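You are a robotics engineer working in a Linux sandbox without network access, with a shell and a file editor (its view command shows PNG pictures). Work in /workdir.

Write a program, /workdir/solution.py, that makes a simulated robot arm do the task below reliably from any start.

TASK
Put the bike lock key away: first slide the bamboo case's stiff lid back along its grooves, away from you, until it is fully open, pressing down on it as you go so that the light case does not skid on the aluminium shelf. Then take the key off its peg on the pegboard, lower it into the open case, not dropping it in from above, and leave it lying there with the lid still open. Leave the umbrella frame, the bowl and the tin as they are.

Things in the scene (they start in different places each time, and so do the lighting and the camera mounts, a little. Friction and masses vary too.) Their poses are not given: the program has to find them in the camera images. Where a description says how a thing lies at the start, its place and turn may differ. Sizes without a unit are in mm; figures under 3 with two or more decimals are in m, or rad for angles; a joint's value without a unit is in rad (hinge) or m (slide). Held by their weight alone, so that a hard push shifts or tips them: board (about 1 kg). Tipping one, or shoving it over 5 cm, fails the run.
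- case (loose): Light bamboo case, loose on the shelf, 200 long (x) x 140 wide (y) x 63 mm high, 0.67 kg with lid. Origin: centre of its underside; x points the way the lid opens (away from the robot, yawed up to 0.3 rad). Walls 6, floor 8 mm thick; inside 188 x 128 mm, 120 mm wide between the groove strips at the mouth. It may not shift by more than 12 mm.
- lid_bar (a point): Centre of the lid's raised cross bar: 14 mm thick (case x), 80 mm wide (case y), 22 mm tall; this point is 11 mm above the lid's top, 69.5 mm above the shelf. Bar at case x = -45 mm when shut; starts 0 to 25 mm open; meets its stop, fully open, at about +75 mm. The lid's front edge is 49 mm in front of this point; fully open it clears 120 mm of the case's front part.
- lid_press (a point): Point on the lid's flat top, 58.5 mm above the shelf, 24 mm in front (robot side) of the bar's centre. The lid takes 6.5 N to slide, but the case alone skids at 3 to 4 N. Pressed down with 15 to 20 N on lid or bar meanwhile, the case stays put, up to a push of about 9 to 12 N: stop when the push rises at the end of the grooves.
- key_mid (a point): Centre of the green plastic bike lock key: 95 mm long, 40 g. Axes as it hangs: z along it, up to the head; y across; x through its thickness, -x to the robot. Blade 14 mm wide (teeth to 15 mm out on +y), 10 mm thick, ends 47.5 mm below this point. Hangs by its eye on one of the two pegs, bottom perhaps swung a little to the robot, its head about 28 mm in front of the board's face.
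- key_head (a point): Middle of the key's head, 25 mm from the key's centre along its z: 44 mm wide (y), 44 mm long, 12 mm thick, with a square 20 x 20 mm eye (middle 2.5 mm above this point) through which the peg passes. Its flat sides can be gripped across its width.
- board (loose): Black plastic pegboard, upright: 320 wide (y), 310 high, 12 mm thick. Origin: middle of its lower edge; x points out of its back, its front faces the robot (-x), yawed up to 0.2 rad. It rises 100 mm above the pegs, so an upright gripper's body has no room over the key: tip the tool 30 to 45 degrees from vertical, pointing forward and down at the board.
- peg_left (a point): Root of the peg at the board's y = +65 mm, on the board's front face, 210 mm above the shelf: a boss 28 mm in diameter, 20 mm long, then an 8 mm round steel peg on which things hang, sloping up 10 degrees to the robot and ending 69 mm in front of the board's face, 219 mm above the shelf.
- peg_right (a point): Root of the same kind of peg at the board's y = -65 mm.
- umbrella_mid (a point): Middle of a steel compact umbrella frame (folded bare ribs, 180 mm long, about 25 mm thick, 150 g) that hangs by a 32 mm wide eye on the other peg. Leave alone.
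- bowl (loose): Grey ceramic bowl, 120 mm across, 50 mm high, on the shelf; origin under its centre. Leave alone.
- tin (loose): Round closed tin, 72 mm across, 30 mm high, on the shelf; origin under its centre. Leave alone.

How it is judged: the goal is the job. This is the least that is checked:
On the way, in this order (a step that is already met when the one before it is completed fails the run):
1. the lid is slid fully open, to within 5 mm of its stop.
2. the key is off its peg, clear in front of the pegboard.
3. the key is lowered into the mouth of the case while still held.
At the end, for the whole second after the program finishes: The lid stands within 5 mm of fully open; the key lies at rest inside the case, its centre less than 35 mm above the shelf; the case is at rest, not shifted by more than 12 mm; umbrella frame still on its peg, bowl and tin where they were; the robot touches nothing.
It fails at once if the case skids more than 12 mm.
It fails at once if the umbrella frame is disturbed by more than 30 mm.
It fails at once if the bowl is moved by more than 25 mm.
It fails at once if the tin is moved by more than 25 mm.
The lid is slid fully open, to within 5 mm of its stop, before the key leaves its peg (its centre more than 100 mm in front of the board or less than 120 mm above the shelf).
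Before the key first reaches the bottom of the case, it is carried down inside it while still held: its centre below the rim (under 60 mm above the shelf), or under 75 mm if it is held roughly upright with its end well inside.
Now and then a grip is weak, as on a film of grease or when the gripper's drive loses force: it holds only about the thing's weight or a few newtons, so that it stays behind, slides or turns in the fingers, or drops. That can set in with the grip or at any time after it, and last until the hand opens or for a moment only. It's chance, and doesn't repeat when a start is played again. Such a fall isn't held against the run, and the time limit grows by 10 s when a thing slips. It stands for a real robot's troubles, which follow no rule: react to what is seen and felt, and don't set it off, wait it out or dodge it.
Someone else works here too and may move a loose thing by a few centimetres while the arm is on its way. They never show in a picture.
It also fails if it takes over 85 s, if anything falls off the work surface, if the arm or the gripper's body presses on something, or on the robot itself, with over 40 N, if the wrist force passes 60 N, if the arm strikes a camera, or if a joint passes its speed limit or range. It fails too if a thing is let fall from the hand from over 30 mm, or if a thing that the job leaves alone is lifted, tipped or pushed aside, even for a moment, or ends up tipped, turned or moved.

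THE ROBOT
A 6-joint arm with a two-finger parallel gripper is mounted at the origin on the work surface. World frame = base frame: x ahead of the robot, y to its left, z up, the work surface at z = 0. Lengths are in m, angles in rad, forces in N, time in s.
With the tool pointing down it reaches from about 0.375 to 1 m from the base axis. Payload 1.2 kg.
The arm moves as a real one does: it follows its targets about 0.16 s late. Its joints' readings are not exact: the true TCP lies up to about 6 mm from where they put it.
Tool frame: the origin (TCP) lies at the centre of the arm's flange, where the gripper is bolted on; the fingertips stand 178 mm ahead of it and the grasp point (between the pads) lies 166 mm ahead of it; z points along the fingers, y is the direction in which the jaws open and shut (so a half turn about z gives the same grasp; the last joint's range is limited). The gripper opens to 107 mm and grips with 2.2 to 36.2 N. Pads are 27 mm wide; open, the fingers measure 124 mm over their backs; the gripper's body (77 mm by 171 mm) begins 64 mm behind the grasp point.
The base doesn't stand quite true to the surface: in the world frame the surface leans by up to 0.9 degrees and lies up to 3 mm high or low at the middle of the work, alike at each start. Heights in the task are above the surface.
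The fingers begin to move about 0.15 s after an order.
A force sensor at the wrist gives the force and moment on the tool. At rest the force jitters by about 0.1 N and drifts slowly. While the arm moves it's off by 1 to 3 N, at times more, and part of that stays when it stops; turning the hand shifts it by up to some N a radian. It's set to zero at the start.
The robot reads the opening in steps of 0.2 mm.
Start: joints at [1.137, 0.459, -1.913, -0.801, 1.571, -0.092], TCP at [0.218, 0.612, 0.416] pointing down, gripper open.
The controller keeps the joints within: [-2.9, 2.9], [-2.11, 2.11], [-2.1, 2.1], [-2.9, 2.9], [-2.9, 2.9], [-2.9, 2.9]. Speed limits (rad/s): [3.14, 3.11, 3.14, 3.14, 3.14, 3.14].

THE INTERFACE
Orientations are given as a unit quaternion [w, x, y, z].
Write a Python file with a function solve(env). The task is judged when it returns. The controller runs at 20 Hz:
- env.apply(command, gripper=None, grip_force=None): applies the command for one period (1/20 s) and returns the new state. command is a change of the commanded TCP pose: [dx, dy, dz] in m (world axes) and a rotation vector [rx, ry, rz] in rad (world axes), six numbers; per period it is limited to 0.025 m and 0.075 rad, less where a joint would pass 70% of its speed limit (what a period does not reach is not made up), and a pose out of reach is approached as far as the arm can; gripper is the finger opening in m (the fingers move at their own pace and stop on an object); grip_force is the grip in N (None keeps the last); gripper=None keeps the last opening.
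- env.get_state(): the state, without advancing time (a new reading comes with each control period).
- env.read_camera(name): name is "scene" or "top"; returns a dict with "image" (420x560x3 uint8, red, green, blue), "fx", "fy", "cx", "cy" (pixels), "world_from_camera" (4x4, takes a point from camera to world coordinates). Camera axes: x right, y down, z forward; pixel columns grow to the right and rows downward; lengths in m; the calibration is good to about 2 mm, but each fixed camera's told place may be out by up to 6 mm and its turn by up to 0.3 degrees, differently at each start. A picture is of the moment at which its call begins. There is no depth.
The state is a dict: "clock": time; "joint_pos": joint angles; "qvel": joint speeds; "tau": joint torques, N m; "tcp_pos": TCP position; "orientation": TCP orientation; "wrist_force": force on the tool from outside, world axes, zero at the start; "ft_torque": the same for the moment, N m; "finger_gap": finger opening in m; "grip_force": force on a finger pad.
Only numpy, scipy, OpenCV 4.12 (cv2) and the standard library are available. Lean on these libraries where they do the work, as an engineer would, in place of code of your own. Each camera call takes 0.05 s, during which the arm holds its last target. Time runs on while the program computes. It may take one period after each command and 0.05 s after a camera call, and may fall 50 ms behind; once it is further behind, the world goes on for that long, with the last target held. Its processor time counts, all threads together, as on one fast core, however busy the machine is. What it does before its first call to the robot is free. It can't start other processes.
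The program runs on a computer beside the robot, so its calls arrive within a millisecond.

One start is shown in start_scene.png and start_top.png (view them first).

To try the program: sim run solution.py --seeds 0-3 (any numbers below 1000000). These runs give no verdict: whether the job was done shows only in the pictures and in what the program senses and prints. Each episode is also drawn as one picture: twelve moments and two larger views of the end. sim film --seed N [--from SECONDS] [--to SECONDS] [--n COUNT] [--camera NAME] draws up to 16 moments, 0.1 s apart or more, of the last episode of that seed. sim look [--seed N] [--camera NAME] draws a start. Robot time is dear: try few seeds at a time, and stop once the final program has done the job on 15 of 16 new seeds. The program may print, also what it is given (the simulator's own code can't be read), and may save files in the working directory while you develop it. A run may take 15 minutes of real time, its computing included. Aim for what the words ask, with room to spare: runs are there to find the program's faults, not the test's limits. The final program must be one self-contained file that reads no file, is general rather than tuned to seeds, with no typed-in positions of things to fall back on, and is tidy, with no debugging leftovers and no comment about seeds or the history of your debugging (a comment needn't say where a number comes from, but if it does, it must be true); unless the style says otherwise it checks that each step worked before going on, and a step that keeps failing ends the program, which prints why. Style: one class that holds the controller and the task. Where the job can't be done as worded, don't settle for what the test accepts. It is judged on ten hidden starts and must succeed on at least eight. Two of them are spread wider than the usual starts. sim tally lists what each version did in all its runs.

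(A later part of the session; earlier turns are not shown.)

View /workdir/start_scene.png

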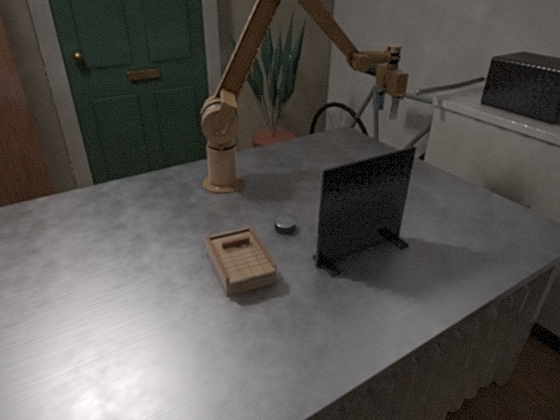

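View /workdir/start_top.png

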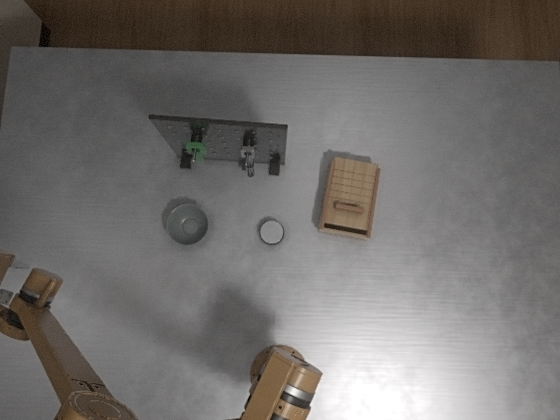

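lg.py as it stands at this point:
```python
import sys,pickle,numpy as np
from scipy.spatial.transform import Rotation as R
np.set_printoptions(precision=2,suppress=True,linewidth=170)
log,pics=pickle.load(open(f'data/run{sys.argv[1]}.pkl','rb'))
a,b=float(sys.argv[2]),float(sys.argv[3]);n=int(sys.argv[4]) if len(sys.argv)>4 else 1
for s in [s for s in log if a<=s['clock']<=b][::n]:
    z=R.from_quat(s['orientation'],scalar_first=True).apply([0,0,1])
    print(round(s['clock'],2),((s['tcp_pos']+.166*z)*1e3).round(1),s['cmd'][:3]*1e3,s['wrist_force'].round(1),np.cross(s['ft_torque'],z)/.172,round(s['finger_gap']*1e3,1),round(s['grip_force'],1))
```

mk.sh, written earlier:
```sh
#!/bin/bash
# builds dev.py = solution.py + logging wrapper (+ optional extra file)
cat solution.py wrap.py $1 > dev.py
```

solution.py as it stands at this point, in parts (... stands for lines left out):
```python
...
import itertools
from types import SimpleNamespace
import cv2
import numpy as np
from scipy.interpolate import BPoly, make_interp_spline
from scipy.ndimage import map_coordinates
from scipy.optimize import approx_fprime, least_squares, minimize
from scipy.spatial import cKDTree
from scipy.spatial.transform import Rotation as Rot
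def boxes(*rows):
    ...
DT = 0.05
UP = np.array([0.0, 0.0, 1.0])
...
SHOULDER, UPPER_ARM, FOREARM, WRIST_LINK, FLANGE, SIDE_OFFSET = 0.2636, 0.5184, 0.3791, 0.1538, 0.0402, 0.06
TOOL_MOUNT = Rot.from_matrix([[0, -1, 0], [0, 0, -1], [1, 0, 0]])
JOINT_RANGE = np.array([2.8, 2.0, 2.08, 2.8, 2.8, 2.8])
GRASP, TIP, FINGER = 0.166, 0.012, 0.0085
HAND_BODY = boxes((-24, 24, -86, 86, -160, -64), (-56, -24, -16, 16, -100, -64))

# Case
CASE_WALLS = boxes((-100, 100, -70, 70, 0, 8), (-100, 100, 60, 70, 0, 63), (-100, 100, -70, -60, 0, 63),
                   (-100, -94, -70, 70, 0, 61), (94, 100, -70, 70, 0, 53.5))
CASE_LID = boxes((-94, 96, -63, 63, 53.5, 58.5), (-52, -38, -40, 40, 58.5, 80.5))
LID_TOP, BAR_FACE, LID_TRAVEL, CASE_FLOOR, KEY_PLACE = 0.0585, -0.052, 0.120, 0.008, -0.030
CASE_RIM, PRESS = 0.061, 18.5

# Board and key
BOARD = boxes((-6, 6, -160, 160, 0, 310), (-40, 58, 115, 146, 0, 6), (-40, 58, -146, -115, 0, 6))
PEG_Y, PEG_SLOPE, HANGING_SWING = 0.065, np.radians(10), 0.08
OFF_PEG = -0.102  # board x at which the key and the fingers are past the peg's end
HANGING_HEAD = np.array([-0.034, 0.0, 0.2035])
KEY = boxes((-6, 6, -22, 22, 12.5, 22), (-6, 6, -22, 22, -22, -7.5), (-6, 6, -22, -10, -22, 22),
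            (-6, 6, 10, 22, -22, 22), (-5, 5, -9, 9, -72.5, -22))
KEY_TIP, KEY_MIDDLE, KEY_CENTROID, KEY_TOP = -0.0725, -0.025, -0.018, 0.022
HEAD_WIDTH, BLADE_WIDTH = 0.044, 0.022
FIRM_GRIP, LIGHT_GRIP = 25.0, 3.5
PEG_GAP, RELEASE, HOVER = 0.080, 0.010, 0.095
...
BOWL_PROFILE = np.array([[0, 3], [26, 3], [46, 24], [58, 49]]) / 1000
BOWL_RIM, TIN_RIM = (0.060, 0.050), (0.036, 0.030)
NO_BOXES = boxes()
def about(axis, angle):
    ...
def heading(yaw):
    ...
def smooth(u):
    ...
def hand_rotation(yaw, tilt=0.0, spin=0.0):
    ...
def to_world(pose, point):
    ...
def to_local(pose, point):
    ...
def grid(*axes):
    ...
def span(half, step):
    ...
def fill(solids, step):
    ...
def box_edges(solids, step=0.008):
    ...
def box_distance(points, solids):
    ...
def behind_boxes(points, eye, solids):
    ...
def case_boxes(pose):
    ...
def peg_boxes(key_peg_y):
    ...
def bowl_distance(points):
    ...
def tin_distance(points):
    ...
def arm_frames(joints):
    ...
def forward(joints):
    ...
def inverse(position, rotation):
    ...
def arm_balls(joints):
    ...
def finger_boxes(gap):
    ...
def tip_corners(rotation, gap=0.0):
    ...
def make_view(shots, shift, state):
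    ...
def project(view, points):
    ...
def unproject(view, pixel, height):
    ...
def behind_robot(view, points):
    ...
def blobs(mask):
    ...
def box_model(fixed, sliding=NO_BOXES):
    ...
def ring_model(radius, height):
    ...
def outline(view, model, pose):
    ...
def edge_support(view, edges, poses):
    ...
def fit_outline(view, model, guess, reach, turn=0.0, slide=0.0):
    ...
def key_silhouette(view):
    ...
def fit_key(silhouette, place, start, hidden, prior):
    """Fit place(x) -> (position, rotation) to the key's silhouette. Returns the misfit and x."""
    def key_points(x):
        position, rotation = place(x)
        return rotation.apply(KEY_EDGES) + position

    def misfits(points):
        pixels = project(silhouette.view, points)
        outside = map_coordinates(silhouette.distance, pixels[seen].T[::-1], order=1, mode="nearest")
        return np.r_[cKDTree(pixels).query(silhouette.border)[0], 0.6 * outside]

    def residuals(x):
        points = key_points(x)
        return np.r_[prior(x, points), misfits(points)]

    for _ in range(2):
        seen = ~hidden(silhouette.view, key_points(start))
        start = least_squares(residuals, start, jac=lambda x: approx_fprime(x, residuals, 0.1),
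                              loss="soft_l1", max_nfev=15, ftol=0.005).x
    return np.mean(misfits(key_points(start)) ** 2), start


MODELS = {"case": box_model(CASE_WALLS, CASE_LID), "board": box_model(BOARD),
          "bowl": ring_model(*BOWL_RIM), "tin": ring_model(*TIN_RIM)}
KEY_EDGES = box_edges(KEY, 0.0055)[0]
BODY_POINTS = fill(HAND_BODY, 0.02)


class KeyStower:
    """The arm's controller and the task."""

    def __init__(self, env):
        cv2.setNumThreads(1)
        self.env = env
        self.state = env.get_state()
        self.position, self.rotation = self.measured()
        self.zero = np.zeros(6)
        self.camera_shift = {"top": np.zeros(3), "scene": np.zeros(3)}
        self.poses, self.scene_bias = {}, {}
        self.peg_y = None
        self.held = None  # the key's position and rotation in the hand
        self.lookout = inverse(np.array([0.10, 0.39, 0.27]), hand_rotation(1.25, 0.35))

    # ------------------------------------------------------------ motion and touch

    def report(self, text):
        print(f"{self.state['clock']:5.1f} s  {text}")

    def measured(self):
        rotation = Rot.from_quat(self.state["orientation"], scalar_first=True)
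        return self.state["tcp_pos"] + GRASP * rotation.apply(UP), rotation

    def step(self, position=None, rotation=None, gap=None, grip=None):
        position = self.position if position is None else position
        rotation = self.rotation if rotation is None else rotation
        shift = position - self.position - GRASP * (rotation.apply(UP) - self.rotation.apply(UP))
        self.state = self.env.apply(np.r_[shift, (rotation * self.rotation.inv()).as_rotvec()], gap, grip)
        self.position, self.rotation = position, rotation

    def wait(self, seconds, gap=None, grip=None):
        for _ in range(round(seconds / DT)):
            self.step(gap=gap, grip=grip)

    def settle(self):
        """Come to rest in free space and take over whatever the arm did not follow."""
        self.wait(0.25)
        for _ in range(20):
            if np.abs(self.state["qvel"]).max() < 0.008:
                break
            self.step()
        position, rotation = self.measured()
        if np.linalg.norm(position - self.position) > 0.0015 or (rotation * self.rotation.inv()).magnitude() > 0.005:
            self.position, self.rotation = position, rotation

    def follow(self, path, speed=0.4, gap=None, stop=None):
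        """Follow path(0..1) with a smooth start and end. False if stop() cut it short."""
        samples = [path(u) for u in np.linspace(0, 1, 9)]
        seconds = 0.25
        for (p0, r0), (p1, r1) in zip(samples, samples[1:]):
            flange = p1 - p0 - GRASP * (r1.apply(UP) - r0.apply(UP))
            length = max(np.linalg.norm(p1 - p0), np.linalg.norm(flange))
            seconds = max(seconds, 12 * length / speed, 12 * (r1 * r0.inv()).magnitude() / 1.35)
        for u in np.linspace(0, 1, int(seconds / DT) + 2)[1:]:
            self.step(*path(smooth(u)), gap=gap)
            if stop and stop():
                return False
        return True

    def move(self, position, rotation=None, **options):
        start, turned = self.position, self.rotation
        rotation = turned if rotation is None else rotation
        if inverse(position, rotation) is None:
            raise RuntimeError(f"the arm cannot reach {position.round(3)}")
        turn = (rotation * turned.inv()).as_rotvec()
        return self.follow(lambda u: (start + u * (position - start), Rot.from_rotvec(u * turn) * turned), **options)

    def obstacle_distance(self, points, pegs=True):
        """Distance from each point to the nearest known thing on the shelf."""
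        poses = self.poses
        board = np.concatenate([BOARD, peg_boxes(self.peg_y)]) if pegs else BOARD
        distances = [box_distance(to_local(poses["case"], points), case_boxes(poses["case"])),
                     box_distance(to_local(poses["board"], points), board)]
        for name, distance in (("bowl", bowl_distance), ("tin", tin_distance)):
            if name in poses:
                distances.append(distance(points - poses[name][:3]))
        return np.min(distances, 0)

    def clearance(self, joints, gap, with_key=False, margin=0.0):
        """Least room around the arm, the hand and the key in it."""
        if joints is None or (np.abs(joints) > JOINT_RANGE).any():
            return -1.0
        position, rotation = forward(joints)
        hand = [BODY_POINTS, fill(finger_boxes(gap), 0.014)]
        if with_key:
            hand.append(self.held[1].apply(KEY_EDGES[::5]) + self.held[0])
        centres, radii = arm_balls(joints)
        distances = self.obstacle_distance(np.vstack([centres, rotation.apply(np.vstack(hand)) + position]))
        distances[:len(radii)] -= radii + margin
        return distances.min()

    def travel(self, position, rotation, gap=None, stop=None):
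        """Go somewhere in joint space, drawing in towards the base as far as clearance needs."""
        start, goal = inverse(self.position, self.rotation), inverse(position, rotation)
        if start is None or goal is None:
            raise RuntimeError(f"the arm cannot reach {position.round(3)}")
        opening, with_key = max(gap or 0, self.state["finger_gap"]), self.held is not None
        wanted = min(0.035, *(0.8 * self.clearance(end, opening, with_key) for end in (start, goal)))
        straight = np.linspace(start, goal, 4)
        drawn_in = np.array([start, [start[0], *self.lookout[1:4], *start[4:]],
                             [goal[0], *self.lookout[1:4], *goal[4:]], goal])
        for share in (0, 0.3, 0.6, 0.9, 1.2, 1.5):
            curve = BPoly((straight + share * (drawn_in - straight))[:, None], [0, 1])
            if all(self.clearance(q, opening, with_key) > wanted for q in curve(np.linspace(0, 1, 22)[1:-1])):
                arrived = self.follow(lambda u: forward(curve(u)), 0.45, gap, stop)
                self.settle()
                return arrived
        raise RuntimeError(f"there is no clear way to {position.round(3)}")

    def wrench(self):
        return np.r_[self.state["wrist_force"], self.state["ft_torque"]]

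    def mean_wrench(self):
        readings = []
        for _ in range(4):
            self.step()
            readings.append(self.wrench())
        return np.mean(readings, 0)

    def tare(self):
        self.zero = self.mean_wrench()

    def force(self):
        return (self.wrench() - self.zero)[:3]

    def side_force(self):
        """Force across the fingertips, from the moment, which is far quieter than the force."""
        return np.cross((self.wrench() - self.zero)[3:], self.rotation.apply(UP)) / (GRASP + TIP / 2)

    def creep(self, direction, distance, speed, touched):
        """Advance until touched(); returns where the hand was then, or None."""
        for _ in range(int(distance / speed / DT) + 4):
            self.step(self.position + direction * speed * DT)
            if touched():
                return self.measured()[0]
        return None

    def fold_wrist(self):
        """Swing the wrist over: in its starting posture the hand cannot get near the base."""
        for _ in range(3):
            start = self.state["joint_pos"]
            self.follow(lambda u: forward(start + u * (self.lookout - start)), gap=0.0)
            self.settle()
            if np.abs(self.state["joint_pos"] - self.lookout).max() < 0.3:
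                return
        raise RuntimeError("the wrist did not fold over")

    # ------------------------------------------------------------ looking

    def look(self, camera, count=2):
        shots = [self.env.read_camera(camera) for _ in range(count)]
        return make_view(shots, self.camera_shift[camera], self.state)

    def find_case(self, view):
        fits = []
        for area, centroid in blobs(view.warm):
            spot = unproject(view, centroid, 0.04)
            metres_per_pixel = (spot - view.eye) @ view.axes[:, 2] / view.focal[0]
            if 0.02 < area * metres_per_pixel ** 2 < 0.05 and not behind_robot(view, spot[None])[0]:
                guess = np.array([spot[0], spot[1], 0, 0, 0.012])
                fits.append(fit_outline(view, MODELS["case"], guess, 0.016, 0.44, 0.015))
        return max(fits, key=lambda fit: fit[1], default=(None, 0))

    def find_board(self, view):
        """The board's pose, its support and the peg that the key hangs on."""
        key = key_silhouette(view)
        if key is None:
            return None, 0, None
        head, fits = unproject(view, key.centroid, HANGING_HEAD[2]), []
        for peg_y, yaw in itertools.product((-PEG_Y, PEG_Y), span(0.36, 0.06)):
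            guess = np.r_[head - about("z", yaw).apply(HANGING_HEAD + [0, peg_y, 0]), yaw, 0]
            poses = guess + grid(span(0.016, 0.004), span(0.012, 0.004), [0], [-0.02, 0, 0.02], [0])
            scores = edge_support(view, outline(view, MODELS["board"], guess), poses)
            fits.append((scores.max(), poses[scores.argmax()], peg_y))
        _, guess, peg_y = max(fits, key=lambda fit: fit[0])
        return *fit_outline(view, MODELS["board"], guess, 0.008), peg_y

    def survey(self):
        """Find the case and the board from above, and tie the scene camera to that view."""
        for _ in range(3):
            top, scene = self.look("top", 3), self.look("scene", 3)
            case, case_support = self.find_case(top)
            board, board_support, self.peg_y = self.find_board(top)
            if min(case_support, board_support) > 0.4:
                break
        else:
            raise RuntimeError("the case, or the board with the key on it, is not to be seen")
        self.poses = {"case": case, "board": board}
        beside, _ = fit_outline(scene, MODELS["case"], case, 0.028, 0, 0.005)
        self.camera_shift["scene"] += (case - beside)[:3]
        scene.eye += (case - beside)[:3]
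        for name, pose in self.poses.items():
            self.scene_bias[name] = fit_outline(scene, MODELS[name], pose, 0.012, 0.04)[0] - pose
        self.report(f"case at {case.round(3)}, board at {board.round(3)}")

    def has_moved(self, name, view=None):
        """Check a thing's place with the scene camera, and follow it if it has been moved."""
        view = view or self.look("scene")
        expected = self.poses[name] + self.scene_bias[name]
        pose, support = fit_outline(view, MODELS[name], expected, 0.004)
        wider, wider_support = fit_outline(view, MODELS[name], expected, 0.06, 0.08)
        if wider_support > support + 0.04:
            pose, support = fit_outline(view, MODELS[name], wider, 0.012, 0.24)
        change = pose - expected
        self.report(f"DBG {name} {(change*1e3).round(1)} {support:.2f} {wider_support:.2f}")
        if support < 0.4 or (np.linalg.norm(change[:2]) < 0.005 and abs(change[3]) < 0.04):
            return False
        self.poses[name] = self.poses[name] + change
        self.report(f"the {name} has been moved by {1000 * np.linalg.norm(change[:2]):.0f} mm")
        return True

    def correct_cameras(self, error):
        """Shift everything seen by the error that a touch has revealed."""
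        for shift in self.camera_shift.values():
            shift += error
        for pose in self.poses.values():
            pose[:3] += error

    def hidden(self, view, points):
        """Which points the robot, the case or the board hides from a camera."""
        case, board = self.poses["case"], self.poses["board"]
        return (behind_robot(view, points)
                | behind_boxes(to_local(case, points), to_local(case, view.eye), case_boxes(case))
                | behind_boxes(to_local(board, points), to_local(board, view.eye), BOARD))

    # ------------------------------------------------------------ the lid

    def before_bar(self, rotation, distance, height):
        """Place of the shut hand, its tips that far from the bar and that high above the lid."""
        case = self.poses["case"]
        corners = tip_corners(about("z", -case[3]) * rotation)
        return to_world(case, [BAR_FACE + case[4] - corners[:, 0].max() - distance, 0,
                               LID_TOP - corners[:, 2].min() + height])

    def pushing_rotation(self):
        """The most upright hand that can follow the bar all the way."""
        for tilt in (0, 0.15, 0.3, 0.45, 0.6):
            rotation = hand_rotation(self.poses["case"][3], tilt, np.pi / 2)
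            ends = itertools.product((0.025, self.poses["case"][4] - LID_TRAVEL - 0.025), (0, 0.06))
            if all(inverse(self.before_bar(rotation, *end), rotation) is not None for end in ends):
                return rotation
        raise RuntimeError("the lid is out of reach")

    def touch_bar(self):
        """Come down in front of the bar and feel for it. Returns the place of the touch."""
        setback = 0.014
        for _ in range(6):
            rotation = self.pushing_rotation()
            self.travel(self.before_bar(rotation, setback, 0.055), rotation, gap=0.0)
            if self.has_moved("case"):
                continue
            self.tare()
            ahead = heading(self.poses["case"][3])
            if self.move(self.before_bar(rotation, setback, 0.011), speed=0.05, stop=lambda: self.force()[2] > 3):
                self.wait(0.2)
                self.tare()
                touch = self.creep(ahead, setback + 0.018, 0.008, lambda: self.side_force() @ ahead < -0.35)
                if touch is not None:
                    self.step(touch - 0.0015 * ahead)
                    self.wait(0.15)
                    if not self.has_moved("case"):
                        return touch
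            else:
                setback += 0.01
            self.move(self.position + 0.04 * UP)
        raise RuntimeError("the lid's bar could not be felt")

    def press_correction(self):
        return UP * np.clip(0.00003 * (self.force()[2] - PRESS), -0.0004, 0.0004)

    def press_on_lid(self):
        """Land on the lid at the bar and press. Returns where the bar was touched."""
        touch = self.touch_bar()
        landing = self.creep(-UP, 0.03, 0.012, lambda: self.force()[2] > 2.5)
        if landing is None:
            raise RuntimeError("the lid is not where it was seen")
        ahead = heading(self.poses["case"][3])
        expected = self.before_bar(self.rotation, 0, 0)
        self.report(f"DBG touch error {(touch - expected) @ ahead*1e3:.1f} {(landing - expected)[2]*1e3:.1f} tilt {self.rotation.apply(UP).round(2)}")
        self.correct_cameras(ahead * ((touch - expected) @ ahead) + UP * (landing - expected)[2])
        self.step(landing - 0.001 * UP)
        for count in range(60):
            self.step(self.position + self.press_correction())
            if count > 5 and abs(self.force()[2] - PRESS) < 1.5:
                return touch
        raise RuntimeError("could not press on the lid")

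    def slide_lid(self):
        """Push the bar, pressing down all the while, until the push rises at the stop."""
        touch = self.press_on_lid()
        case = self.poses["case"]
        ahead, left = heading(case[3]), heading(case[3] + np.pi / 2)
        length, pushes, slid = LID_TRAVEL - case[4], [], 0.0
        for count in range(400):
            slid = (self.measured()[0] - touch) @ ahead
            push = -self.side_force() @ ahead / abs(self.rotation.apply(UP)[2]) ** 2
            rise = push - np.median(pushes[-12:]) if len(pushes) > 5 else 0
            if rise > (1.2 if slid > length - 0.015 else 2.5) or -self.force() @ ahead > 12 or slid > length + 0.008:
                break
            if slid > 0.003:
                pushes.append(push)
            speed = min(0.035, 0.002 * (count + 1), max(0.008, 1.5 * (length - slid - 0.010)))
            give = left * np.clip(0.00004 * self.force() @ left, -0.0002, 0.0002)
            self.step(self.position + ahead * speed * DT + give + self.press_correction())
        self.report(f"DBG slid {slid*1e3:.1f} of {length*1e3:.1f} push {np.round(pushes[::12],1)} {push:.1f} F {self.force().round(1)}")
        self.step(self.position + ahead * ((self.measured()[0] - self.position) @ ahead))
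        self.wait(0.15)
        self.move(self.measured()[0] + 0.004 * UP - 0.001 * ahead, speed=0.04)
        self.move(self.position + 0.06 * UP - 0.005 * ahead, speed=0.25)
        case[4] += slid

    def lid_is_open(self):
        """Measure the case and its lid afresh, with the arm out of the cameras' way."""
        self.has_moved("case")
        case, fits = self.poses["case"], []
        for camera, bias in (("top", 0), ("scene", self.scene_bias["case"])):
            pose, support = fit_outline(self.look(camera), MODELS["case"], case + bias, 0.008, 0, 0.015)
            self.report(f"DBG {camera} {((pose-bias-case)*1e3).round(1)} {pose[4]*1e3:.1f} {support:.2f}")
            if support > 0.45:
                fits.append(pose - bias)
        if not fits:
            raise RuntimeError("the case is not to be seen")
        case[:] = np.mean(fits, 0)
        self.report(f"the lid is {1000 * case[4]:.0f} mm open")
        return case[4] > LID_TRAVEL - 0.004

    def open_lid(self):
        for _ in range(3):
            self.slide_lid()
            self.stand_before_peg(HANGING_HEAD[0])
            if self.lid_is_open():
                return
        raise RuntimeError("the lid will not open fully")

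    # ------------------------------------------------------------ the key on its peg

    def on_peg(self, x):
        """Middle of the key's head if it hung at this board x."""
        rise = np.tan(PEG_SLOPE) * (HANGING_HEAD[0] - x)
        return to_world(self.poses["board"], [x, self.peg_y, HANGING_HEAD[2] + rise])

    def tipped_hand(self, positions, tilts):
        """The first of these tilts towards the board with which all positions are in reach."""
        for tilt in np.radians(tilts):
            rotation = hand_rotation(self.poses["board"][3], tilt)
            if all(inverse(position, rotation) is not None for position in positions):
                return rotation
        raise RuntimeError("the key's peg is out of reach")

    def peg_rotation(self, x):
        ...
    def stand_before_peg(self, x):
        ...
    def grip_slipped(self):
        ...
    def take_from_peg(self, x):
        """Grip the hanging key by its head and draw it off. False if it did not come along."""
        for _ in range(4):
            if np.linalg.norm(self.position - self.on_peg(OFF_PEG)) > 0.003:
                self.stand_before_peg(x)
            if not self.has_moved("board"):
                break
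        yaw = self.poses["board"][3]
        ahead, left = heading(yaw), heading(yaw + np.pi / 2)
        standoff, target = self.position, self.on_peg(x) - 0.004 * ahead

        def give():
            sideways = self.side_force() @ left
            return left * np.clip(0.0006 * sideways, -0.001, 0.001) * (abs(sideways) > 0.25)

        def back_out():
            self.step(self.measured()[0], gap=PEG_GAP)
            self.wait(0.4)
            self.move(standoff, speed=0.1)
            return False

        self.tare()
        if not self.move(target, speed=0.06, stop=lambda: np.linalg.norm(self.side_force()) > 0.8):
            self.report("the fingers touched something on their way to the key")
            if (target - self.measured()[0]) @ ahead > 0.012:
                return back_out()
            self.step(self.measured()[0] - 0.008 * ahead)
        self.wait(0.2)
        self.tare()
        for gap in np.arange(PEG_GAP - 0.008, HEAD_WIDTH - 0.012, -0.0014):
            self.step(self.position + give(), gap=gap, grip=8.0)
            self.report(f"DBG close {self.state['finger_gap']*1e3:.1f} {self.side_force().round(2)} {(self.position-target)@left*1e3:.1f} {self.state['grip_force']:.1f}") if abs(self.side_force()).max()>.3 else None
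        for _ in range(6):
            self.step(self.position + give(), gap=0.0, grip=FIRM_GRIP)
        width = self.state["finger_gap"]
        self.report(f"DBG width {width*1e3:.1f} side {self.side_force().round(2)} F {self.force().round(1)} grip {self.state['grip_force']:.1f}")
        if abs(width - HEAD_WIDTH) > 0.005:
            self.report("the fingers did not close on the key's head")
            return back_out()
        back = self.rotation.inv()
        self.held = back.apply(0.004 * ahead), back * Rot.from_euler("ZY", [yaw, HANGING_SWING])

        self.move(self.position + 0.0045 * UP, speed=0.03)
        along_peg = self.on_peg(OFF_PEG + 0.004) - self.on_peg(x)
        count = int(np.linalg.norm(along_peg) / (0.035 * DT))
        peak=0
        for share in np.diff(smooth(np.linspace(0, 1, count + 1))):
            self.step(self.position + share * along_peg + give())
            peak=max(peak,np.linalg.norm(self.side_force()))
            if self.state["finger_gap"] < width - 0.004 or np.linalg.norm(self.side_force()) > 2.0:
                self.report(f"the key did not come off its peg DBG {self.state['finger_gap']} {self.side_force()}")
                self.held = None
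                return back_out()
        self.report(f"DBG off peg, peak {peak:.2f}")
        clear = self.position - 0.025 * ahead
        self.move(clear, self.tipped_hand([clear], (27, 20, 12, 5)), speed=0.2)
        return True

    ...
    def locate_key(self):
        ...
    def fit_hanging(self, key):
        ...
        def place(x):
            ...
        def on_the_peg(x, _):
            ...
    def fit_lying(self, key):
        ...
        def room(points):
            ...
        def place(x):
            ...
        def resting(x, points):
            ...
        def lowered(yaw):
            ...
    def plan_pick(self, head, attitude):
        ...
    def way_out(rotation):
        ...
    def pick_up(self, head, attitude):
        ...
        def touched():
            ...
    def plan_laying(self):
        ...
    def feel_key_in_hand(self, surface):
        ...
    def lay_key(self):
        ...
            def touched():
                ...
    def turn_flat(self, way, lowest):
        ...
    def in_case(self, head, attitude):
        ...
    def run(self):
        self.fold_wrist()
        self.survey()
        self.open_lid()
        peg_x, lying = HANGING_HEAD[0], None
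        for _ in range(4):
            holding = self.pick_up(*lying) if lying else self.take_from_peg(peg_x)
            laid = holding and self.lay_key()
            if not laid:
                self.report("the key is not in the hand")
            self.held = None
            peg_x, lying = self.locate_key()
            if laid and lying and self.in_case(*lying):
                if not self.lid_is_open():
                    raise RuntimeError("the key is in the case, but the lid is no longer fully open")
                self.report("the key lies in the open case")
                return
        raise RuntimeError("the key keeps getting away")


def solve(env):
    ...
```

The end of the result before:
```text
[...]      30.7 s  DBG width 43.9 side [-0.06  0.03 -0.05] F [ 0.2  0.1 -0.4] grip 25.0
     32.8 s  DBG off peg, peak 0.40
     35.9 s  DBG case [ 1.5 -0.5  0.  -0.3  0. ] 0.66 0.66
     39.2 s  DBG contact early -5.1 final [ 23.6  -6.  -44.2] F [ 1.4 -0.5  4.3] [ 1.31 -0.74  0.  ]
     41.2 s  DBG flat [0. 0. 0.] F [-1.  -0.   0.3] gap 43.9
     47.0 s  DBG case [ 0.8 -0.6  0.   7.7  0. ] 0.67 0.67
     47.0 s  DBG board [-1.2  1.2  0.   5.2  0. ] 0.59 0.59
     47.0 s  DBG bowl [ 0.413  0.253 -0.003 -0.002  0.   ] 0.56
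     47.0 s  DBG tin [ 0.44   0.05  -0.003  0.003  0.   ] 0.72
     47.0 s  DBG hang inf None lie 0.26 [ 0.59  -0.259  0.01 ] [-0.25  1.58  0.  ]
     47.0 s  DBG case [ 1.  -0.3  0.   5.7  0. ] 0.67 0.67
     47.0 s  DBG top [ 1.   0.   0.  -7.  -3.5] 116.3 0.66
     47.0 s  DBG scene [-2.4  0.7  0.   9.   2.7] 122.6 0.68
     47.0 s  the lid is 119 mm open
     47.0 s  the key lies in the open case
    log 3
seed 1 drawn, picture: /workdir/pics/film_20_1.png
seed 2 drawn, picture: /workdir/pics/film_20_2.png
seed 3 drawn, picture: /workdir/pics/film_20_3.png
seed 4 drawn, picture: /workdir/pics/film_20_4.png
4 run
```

```bash
cd /workdir; python3 lg.py 5 29.0 30.0; cat > ed.py <<'E'
s=open('solution.py').read()
def rep(a,b):
    global s
    assert a in s,a
    s=s.replace(a,b)
def between(a,b,t):
    global s
    i=s.index(a);j=s.index(b,i);s=s[:i]+t+s[j:]
def done(): open('solution.py','w').write(s)
E
python3 - <<'E'
exec(open('ed.py').read())
between("    def correct_cameras","    def hidden",'''    def correct_cameras(self, error):
        """Shift everything seen by the error felt along the case and in height.

        Across the case, where nothing was felt, the two cameras get an equal say.
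        """
        case = self.poses["case"]
        left = heading(case[3] + np.pi / 2)
        across_sight = np.cross(UP, case[:3] - self.scene_eye)
        directions = np.array([left, across_sight / np.linalg.norm(across_sight)])
        offsets = [direction @ (self.camera_shift[camera] + error)
                   for direction, camera in zip(directions, ("top", "scene"))]
        gains = directions @ left
        error = error - left * (gains @ offsets) / (gains @ gains)
        self.report(f"DBG lateral {error@left*1e3:.1f}")
        for shift in self.camera_shift.values():
            shift += error
        for pose in self.poses.values():
            pose[:3] += error

''')
rep('''        scene.eye += (case - beside)[:3]
''','''        scene.eye += (case - beside)[:3]
        self.scene_eye = scene.eye
''')
rep("        self.peg_y = None\n","        self.peg_y = self.scene_eye = None\n")
rep("np.linalg.norm(change[:2]) < 0.005 and abs(change[3]) < 0.04","np.linalg.norm(change[:2]) < 0.007 and abs(change[3]) < 0.05")
between("    def slide_lid","    # ------------------------------------------------------------ the key on its peg",'''    def slide_lid(self):
        """Push the bar, pressing down all the while. True if the push rose where the stop should be."""
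        touch = self.press_on_lid()
        case = self.poses["case"]
        ahead, left = heading(case[3]), heading(case[3] + np.pi / 2)
        length, pushes = LID_TRAVEL - case[4], []
        for count in range(400):
            slid = (self.measured()[0] - touch) @ ahead
            push = -self.side_force() @ ahead / self.rotation.apply(UP)[2] ** 2
            near_end = slid > length - 0.015
            stopped = (len(pushes) > 5 and push - np.median(pushes[-12:]) > (1.2 if near_end else 2.5)
                       or -self.force() @ ahead > (9.5 if near_end and len(pushes) <= 5 else 12))
            if stopped or slid > length + 0.008:
                break
            if slid > 0.002:
                pushes.append(push)
            speed = min(0.035, 0.002 * (count + 1), max(0.008, 1.5 * (length - slid - 0.010)))
            give = left * np.clip(0.00008 * self.force() @ left, -0.0002, 0.0002)
            self.step(self.position + ahead * speed * DT + give + self.press_correction())
        self.report(f"DBG slid {slid*1e3:.1f} of {length*1e3:.1f} push {np.round(pushes[::24],1)} {push:.1f} F {self.force().round(1)}")
        self.step(self.position + ahead * ((self.measured()[0] - self.position) @ ahead))
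        self.wait(0.15)
        self.move(self.measured()[0] + 0.004 * UP - 0.001 * ahead, speed=0.04)
        self.move(self.position + 0.06 * UP - 0.005 * ahead, speed=0.25)
        if stopped and near_end:
            case[:3] += (slid - length) * ahead
            case[4] = LID_TRAVEL
            return True
        case[4] += slid
        return False

    def lid_opening(self):
        """How far the lid stands open, seen with the arm out of the cameras' way."""
        self.has_moved("case")
        openings = []
        for camera, bias in (("top", 0), ("scene", self.scene_bias["case"])):
            guess = self.poses["case"] + bias
            pose, support = fit_outline(self.look(camera), MODELS["case"], guess, 0.008, 0, 0.015)
            self.report(f"DBG {camera} {((pose-guess)*1e3).round(1)} {pose[4]*1e3:.1f} {support:.2f}")
            if support > 0.45:
                openings.append(pose[4])
        if not openings:
            raise RuntimeError("the case is not to be seen")
        return np.mean(openings)

    def open_lid(self):
        for _ in range(3):
            at_stop = self.slide_lid()
            self.stand_before_peg(HANGING_HEAD[0])
            opening = self.lid_opening()
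            if at_stop and opening > LID_TRAVEL - LID_SIGHT_ERROR:
                self.report("the lid is open to its stop")
                return
            self.report(f"the lid is only {1000 * opening:.0f} mm open")
            self.poses["case"][4] = min(opening, LID_TRAVEL)
        raise RuntimeError("the lid will not open fully")

''')
rep("CASE_RIM, PRESS = 0.061, 18.5","CASE_RIM, PRESS, LID_SIGHT_ERROR = 0.061, 18.5, 0.007")
rep("if not self.lid_is_open():","if self.lid_opening() < LID_TRAVEL - LID_SIGHT_ERROR:")
between("        for gap in np.arange(PEG_GAP - 0.008","        for _ in range(6):\n            self.step(self.position + give(), gap=0.0",'''        gap = PEG_GAP - 0.012
        for _ in range(70):
            shift = give()
            gap = max(gap, self.state["finger_gap"] - 0.001) if shift.any() else gap - 0.001
            self.step(self.position + shift, gap=gap, grip=LIGHT_GRIP)
            self.report(f"DBG close {self.state['finger_gap']*1e3:.1f} {self.side_force().round(2)} {(self.position-target)@left*1e3:.1f} {self.state['grip_force']:.1f}") if abs(self.side_force()).max()>.3 else None
            if gap < HEAD_WIDTH - 0.005:
                break
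''')
done()
E
./mk.sh; sim run dev.py --seeds 5-10 | grep -v -e "DBG case" -e "DBG bo" -e "DBG tin"
```

```text
29.01 [519.4 249.3 202.2] [0. 0. 0.] [-1.4  4.1  0.4] [-2.04  0.06 -1.71] 70.3 0.0
29.06 [519.4 249.3 202.1] [0. 0. 0.] [-1.5  3.9  0.1] [-2.02  0.08 -1.69] 68.8 0.0
29.11 [519.4 249.3 202.1] [0. 0. 0.] [-1.4  4.   0.3] [-2.02  0.15 -1.7 ] 67.2 0.0
29.16 [519.4 249.3 202.1] [0. 0. 0.] [-1.2  4.1  0.1] [-2.06  0.11 -1.73] 65.7 0.0
29.21 [519.4 249.3 202.1] [0. 0. 0.] [-1.2  3.9  0.3] [-2.03  0.12 -1.7 ] 64.4 0.0
29.26 [519.4 249.3 202.1] [0. 0. 0.] [-1.4  3.7  0.2] [-2.05  0.08 -1.72] 63.0 0.0
29.31 [519.4 249.3 202.1] [0. 0. 0.] [-1.4  3.8  0.5] [-2.07  0.06 -1.73] 61.5 0.0
29.36 [519.4 249.3 202.1] [0. 0. 0.] [-1.4  3.6  0.1] [-2.05 -0.01 -1.72] 60.2 0.1
29.41 [519.4 249.3 202.1] [0. 0. 0.] [-1.6  3.9  0.3] [-2.05 -0.08 -1.72] 58.8 0.1
29.46 [519.4 249.3 202.1] [0. 0. 0.] [-1.2  3.7  0.5] [-1.95 -0.1  -1.64] 57.3 0.1
29.51 [519.4 249.2 202.1] [0. 0. 0.] [-1.3  3.9  0.4] [-2.01 -0.09 -1.69] 56.0 0.1
29.56 [519.4 249.2 202.1] [0. 0. 0.] [-1.   3.9  0.3] [-1.97 -0.05 -1.65] 54.6 0.1
29.61 [519.4 249.2 202.1] [0. 0. 0.] [-1.2  3.7  0.5] [-2.05  0.   -1.72] 53.1 0.1
29.66 [519.4 249.2 202.1] [0. 0. 0.] [-1.1  3.8  0.3] [-2.06 -0.09 -1.73] 51.8 0.1
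29.71 [519.4 249.2 202.1] [0. 0. 0.] [-1.2  3.8  0.5] [-2.05 -0.08 -1.72] 50.4 0.1
29.76 [519.4 249.2 202.1] [0. 0. 0.] [-1.5  2.6 -0.1] [-2.06 -1.3  -1.74] 48.9 0.7
29.81 [519.4 248.6 202.2] [ 0.01 -0.85  0.  ] [-1.6  0.3 -1. ] [-2.61 -3.72 -2.2 ] 47.6 1.8
29.86 [519.5 248.1 202.1] [ 0.01 -1.    0.  ] [-1.4  0.2  0.3] [-2.57 -4.08 -2.16] 46.2 1.9
29.91 [519.6 247.5 202. ] [ 0.01 -1.    0.  ] [-1.4 -0.3  2. ] [-1.17 -4.36 -0.98] 44.9 2.0
29.96 [519.6 247.2 201.8] [ 0.01 -1.    0.  ] [-2.4  1.5  4. ] [-0.73 -2.83 -0.61] 43.9 8.0
seed 5: ran (48.08 s, 1.88 s of it while the program computed)
  peaks (forces smoothed over 0.04 s; joint_speed as a share of its limit): {'wrist_N': 23.01, 'joint_speed': 0.37}
  printed:
      5.0 s  case at [ 0.549 -0.251  0.    -0.129 -0.   ], board at [ 0.659  0.107  0.    -0.196  0.   ]
     15.8 s  DBG touch error -0.8 -2.5 tilt [ 0.15 -0.02 -0.99]
     15.8 s  DBG lateral -1.9
     21.8 s  DBG slid 117.6 of 120.4 push [5.2 5.3 5.2 5. ] 7.1 F [-8.3  1.4 18.1]
     25.5 s  DBG top [ 2.5  0.3  0.  -1.6 -2.5] 117.5 0.64
     25.5 s  DBG scene [ 7.  -0.4  0.  -1.4 -1.9] 118.1 0.67
     25.5 s  the lid is open to its stop
     30.1 s  DBG width 44.1 side [ 0.03 -0.05  0.04] F [-0.4 -0.1  0.3] grip 25.0
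     32.3 s  DBG off peg, peak 0.35
     38.0 s  DBG contact early -4.8 final [ 24.2  -3.1 -44.2] F [ 1.6 -0.1  3.4] [ 1.13 -0.58  0.  ]
     40.0 s  DBG flat [0. 0. 0.] F [-0.3 -0.2  1. ] gap 43.9
     45.7 s  DBG hang inf None lie 0.22 [ 0.537 -0.256  0.011] [-0.16  1.58  0.  ]
     45.7 s  DBG top [ 3.5  0.2  0.  -4.2 -3.4] 116.6 0.65
     45.7 s  DBG scene [ 4.5 -0.3  0.   0.7 -0.1] 119.9 0.67
     45.7 s  the key lies in the open case
    log 8
seed 6: ran (47.15 s, 2.2 s of it while the program computed)
  peaks (forces smoothed over 0.04 s; joint_speed as a share of its limit): {'wrist_N': 22.64, 'joint_speed': 0.37}
  printed:
      5.0 s  case at [ 0.511 -0.271  0.    -0.072  0.022], board at [0.649 0.204 0.    0.063 0.   ]
     15.7 s  DBG touch error -1.1 -2.0 tilt [-0.  0. -1.]
     15.7 s  DBG lateral 0.3
     21.0 s  DBG slid 94.1 of 98.1 push [7.7 7.9 7.7 7.8] 9.3 F [-8.   1.4 18. ]
     25.0 s  DBG top [ 3.6 -0.3  0.  -1.4 -2.8] 117.2 0.58
     25.0 s  DBG scene [3.4 0.4 0.  0.9 0.6] 120.6 0.67
     25.0 s  the lid is open to its stop
     29.5 s  DBG width 43.9 side [0.04 0.07 0.04] F [-0.1 -0.1 -0. ] grip 25.0
     31.7 s  DBG off peg, peak 0.44
     37.4 s  DBG contact early -1.5 final [ 24.3  -1.7 -44.2] F [ 2.4 -1.2  5.3] [ 1.97 -1.05  0.  ]
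     39.4 s  DBG flat [0. 0. 0.] F [-0.4 -0.4  0.5] gap 43.9
     44.9 s  DBG hang inf None lie 0.24 [ 0.502 -0.273  0.011] [-0.1   1.59  0.  ]
     44.9 s  DBG top [ 3.9 -0.5  0.  -1.1 -3.1] 116.9 0.59
     44.9 s  DBG scene [3.3 0.2 0.  0.7 0.9] 120.9 0.68
     44.9 s  the key lies in the open case
    log 6
seed 7: ran (45.01 s, 1.71 s of it while the program computed)
  peaks (forces smoothed over 0.04 s; joint_speed as a share of its limit): {'wrist_N': 23.6, 'joint_speed': 0.37}
  printed:
      5.0 s  case at [ 0.484 -0.125  0.    -0.163  0.001], board at [0.65 0.14 0.   0.12 0.  ]
     14.7 s  DBG touch error -5.8 -1.9 tilt [ 0. -0. -1.]
     14.7 s  DBG lateral 0.7
     20.1 s  DBG slid 111.4 of 118.7 push [7.8 7.8 7.8 7.9] 9.4 F [-7.9  1.  17.8]
     23.9 s  DBG top [-1.9  0.4  0.  -4.3  2.9] 122.9 0.69
     23.9 s  DBG scene [ 4.4  1.1  0.  -1.2  1.7] 121.7 0.59
     23.9 s  the lid is open to its stop
     28.5 s  DBG width 43.9 side [-0.   -0.06 -0.01] F [ 0.2 -0.3 -0.1] grip 12.0
     30.6 s  DBG off peg, peak 0.38
     36.1 s  DBG contact early -10.7 final [ 24.   -3.9 -44.2] F [0.3 0.1 0.8] [ 0.7  -0.16  0.  ]
     37.9 s  DBG flat [0. 0. 0.] F [-0.2  0.1  0.8] gap 43.9
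     42.7 s  DBG hang inf None lie 0.17 [ 0.469 -0.124  0.011] [-0.2   1.57  0.  ]
     42.7 s  DBG top [ 1.1 -0.   0.  -5.3 -0. ] 120.0 0.69
     42.7 s  DBG scene [ 4.3  0.9  0.  -3.8  1.6] 121.6 0.60
     42.7 s  the key lies in the open case
    log 9
seed 8: ran (48.44 s, 1.84 s of it while the program computed)
  peaks (forces smoothed over 0.04 s; joint_speed as a share of its limit): {'wrist_N': 23.0, 'joint_speed': 0.42}
  printed:
      5.0 s  case at [ 0.485 -0.263  0.     0.161  0.018], board at [ 0.585  0.254  0.    -0.161  0.   ]
     15.8 s  DBG touch error 2.2 -1.8 tilt [ 0. -0. -1.]
     15.8 s  DBG lateral 1.8
     21.0 s  DBG slid 96.8 of 101.8 push [7.7 7.8 7.7 7.7] 9.7 F [-8.5 -1.7 18.4]
     25.2 s  DBG top [ 4.5  0.6  0.   5.7 -1.7] 118.3 0.64
     25.2 s  DBG scene [-0.3 -0.   0.  -2.   1.3] 121.3 0.60
     25.2 s  the lid is open to its stop
     29.8 s  DBG width 43.9 side [ 0.1  -0.    0.08] F [-0.1  0.1 -0.1] grip 25.0
     31.9 s  DBG off peg, peak 0.36
     38.4 s  DBG contact early -5.9 final [ 24.    3.9 -44.2] F [ 3.5 -1.3  5.9] [ 2.59 -2.09  0.  ]
     40.3 s  DBG flat [0. 0. 0.] F [-0.1  0.2  0.1] gap 43.9
     46.0 s  DBG hang inf None lie 0.20 [ 0.478 -0.27   0.011] [0.11 1.57 0.01]
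     46.0 s  DBG top [ 4.9  1.   0.   8.3 -1.9] 118.1 0.65
     46.0 s  DBG scene [-0.3 -0.1  0.  -2.2  1.5] 121.5 0.61
     46.0 s  the key lies in the open case
    log 7
seed 9: ran (43.71 s, 1.51 s of it while the program computed)
  peaks (forces smoothed over 0.04 s; joint_speed as a share of its limit): {'wrist_N': 23.34, 'joint_speed': 0.45}
  printed:
      5.0 s  case at [ 0.489 -0.119  0.     0.167  0.017], board at [ 0.631  0.287  0.    -0.198  0.   ]
     13.5 s  DBG touch error -10.9 -2.0 tilt [ 0.  0. -1.]
     13.5 s  DBG lateral 1.6
     19.1 s  DBG slid 100.8 of 103.1 push [7.8 7.8 7.7 7.7] 10.0 F [-7.9 -2.3 18.1]
     22.4 s  DBG top [ 0.7  1.4  0.  -2.  -0. ] 120.0 0.64
     22.4 s  DBG scene [  5.1  -0.8   0.  -10.7   0.2] 120.2 0.61
     22.4 s  the lid is open to its stop
     27.3 s  DBG width 43.9 side [0.06 0.12 0.03] F [-0.3  0.1  0.3] grip 25.0
     29.4 s  DBG off peg, peak 0.43
     34.7 s  DBG contact early -2.4 final [ 24.    4.  -44.2] F [ 3.5 -0.1  7.2] [ 2.69 -0.59  0.  ]
     36.7 s  DBG flat [0. 0. 0.] F [-0.4  0.2  0.4] gap 43.9
     41.4 s  DBG hang inf None lie 0.27 [ 0.469 -0.12   0.011] [0.14 1.58 0.02]
     41.4 s  DBG top [ 0.8  0.9  0.   0.6 -0.1] 119.9 0.64
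     41.4 s  DBG scene [ 3.5  0.3  0.  -4.2  0.4] 120.4 0.63
     41.4 s  the key lies in the open case
    log 10
seed 10: ran (47.38 s, 1.78 s of it while the program computed)
  peaks (forces smoothed over 0.04 s; joint_speed as a share of its limit): {'wrist_N': 23.14, 'joint_speed': 0.37}
  printed:
      5.0 s  case at [ 0.494 -0.296  0.    -0.212  0.012], board at [ 0.617  0.21   0.    -0.04   0.   ]
     15.2 s  DBG touch error -2.0 -1.8 tilt [-0. -0. -1.]
     15.2 s  DBG lateral 2.6
     21.0 s  DBG slid 106.1 of 108.0 push [7.9 7.9 7.8 7.8] 9.7 F [-8.   1.6 17.7]
     25.1 s  DBG top [ 0.2  0.4  0.  -0.7  0.5] 120.5 0.63
     25.1 s  DBG scene [ 2.7 -0.2  0.   2.5 -1.1] 118.9 0.63
     25.1 s  the lid is open to its stop
     29.7 s  DBG width 43.9 side [ 0.06 -0.06  0.05] F [ 0.3 -0.2  0. ] grip 25.0
     31.8 s  DBG off peg, peak 0.35
     37.4 s  DBG contact early -2.5 final [ 23.8  -5.1 -44.2] F [ 1.4 -0.4  3.6] [ 1.01 -0.55  0.  ]
     39.4 s  DBG flat [0. 0. 0.] F [0.2 0.5 0.6] gap 43.9
     45.0 s  DBG hang inf None lie 0.25 [ 0.486 -0.288  0.011] [-0.25  1.58  0.  ]
     45.0 s  DBG top [-0.   0.4  0.  -0.9  0.7] 120.7 0.64
     45.0 s  DBG scene [ 2.3  0.1  0.  -2.6 -0.7] 119.3 0.65
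     45.0 s  the key lies in the open case
    log 11
seed 5 drawn, picture: /workdir/pics/film_26_5.png
seed 6 drawn, picture: /workdir/pics/film_26_6.png
seed 7 drawn, picture: /workdir/pics/film_26_7.png
seed 8 drawn, picture: /workdir/pics/film_26_8.png
seed 9 drawn, picture: /workdir/pics/film_26_9.png
seed 10 drawn, picture: /workdir/pics/film_26_10.png
6 run
```

```bash
cd /workdir; python3 - <<'E'
exec(open('ed.py').read())
rep("""            return left * np.clip(0.0006 * sideways, -0.001, 0.001) * (abs(sideways) > 0.25)
""","""            return left * np.sign(sideways) * np.clip(0.0006 * abs(sideways), 0.0004, 0.001) * (abs(sideways) > felt)
""")
rep("def give():","def give(felt=0.3):")
rep("shift = give()","shift = give(0.14)")
done()
E
cat > inj.sh <<'E'
#!/bin/bash
# inj.sh seed seconds_after_grip [mode]: dev-only forced slip
f=dev_$1.py; cat solution.py wrap.py > $f; cat >> $f <<X

_apply=_Env.apply
def _inj(s,c,g=None,f=None):
    if not hasattr(s,'n'): s.n=None; s.g=None; s.f=None
    if g is not None: s.g=g
    if s.n is None and f==FIRM_GRIP: s.n=0
    if s.n is not None:
        s.n+=1; k=s.n-round($2*20)
        if k==0: print('INJECT',s.log[-1]['clock'])
        if 0<=k<${3:-5}: g=${4:-0.048}
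        elif k==${3:-5}: g=s.g
    return _apply(s,c,g,f)
_Env.apply=_inj
X
sim run $f --seeds $1 | grep -v -e "DBG case" -e "DBG board" -e "DBG top" -e "DBG scene" > out_$1.txt
E
chmod +x inj.sh; ./inj.sh 11 1.2; ./inj.sh 12 2.5;  ./inj.sh 13 3.6; cat out_1[123].txt
```

```text
seed 11: ran (39.04 s, 1.64 s of it while the program computed)
  peaks (forces smoothed over 0.04 s; joint_speed as a share of its limit): {'wrist_N': 23.15, 'joint_speed': 0.37}
  printed:
      5.0 s  case at [ 0.549 -0.282  0.    -0.28   0.002], board at [0.64  0.151 0.    0.175 0.   ]
     15.8 s  DBG touch error 1.4 -2.5 tilt [ 0.14 -0.04 -0.99]
     15.8 s  DBG lateral -2.1
     21.8 s  DBG slid 115.3 of 118.5 push [5.1 5.2 5.3 5. ] 7.0 F [-8.1  2.4 18.2]
     25.9 s  the lid is open to its stop
     31.2 s  DBG close 44.7 [ 0.36 -0.34  0.25] 2.4 3.4
     31.2 s  DBG close 44.7 [ 0.43 -0.48  0.28] 2.0 3.4
     31.3 s  DBG close 44.7 [ 0.52 -0.54  0.35] 1.6 3.4
     31.3 s  DBG close 44.7 [ 0.52 -0.5   0.35] 1.2 3.4
     31.4 s  DBG close 44.7 [ 0.5  -0.46  0.35] 0.8 3.4
     31.4 s  DBG close 44.7 [ 0.34 -0.17  0.25] 0.4 3.4
     32.1 s  DBG width 44.1 side [-0.02  0.03 -0.01] F [ 0.7 -0.4 -0.1] grip 24.9
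    INJECT 32.9583
     33.5 s  the key did not come off its peg DBG 0.034953 [-0.87488974  3.38979882 -0.22890918]
     34.4 s  the key is not in the hand
     37.1 s  DBG bowl [ 0.415  0.189 -0.003  0.043  0.   ] 0.57
     37.1 s  DBG tin [ 0.407  0.023 -0.003  0.004  0.   ] 0.70
     37.1 s  DBG hang 0.63 -0.03851313144072326 lie 0.57 [0.693 0.087 0.009] [-0.06  1.89 -0.14]
    Stopped: the key lies where the hand cannot get at it
    log 12
seed 11 drawn, picture: /workdir/pics/film_27_11.png
1 run
seed 12: ran (25.0 s, 1.0 s of it while the program computed)
  peaks (forces smoothed over 0.04 s; joint_speed as a share of its limit): {'wrist_N': 23.65, 'joint_speed': 0.37}
  printed:
      5.0 s  case at [ 0.465 -0.225  0.    -0.194  0.011], board at [0.525 0.164 0.    0.152 0.   ]
     16.6 s  DBG touch error -1.3 -1.6 tilt [ 0. -0. -1.]
     16.6 s  DBG lateral -0.9
     22.8 s  DBG slid 110.1 of 109.4 push [7.7 7.8 7.8 7.8 8.8] 10.2 F [-8.7  1.3 18.3]
    Stopped: the arm cannot reach [0.432 0.083 0.214]
    log 13
seed 12 drawn, picture: /workdir/pics/film_28_12.png
1 run
seed 13: ran (59.77 s, 2.32 s of it while the program computed)
  peaks (forces smoothed over 0.04 s; joint_speed as a share of its limit): {'wrist_N': 22.74, 'joint_speed': 0.49}
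  printed:
      5.0 s  case at [ 0.496 -0.212  0.    -0.143  0.001], board at [0.598 0.26  0.    0.166 0.   ]
     14.3 s  DBG touch error -9.1 -1.8 tilt [-0. -0. -1.]
     14.3 s  DBG lateral -2.4
     20.3 s  DBG slid 116.9 of 119.4 push [7.8 7.8 7.8 7.8] 9.5 F [-8.1  1.  17.7]
     24.5 s  the lid is open to its stop
     29.0 s  DBG close 45.1 [0.17 0.42 0.2 ] -1.6 3.4
     29.1 s  DBG close 45.1 [0.29 0.37 0.29] -0.8 3.4
     29.1 s  DBG close 45.1 [0.25 0.33 0.26] -0.4 3.4
     29.8 s  DBG width 44.3 side [-0.24  0.   -0.2 ] F [ 0.   0.1 -0.9] grip 25.0
     31.9 s  DBG off peg, peak 0.40
    INJECT 33.0333
     34.0 s  the key is not in the hand
     37.2 s  DBG bowl [ 0.434  0.226 -0.002 -0.07   0.   ] 0.69
     37.2 s  DBG tin [ 0.42   0.046 -0.002  0.016  0.   ] 0.61
     37.2 s  DBG hang inf None lie 0.20 [ 0.554 -0.102  0.003] [-1.25  1.58 -0.01]
     37.2 s  DBG pick room 0.014 awk 0.00 [ 0.554 -0.102  0.011] [ 0. -0. -1.] gap 0.066
     44.9 s  DBG landed [-0.   0.  -1.7]
     46.0 s  DBG picked gap 44.3
     51.7 s  DBG contact early 2.8 final [-0.  0.  0.] F [-0.2  0.4  0. ] [-0.05  0.01 -0.  ]
     52.3 s  DBG flat [0. 0. 0.] F [-0.3  0.3 -0.2] gap 44.3
     57.4 s  DBG bowl [ 0.434  0.226 -0.002 -0.061  0.   ] 0.68
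     57.4 s  DBG tin [ 0.42   0.047 -0.002  0.006  0.   ] 0.61
     57.4 s  DBG hang inf None lie 0.23 [ 0.481 -0.211  0.011] [-0.16  1.58  0.  ]
     57.4 s  the key lies in the open case
    log 14
seed 13 drawn, picture: /workdir/pics/film_29_13.png
1 run
```

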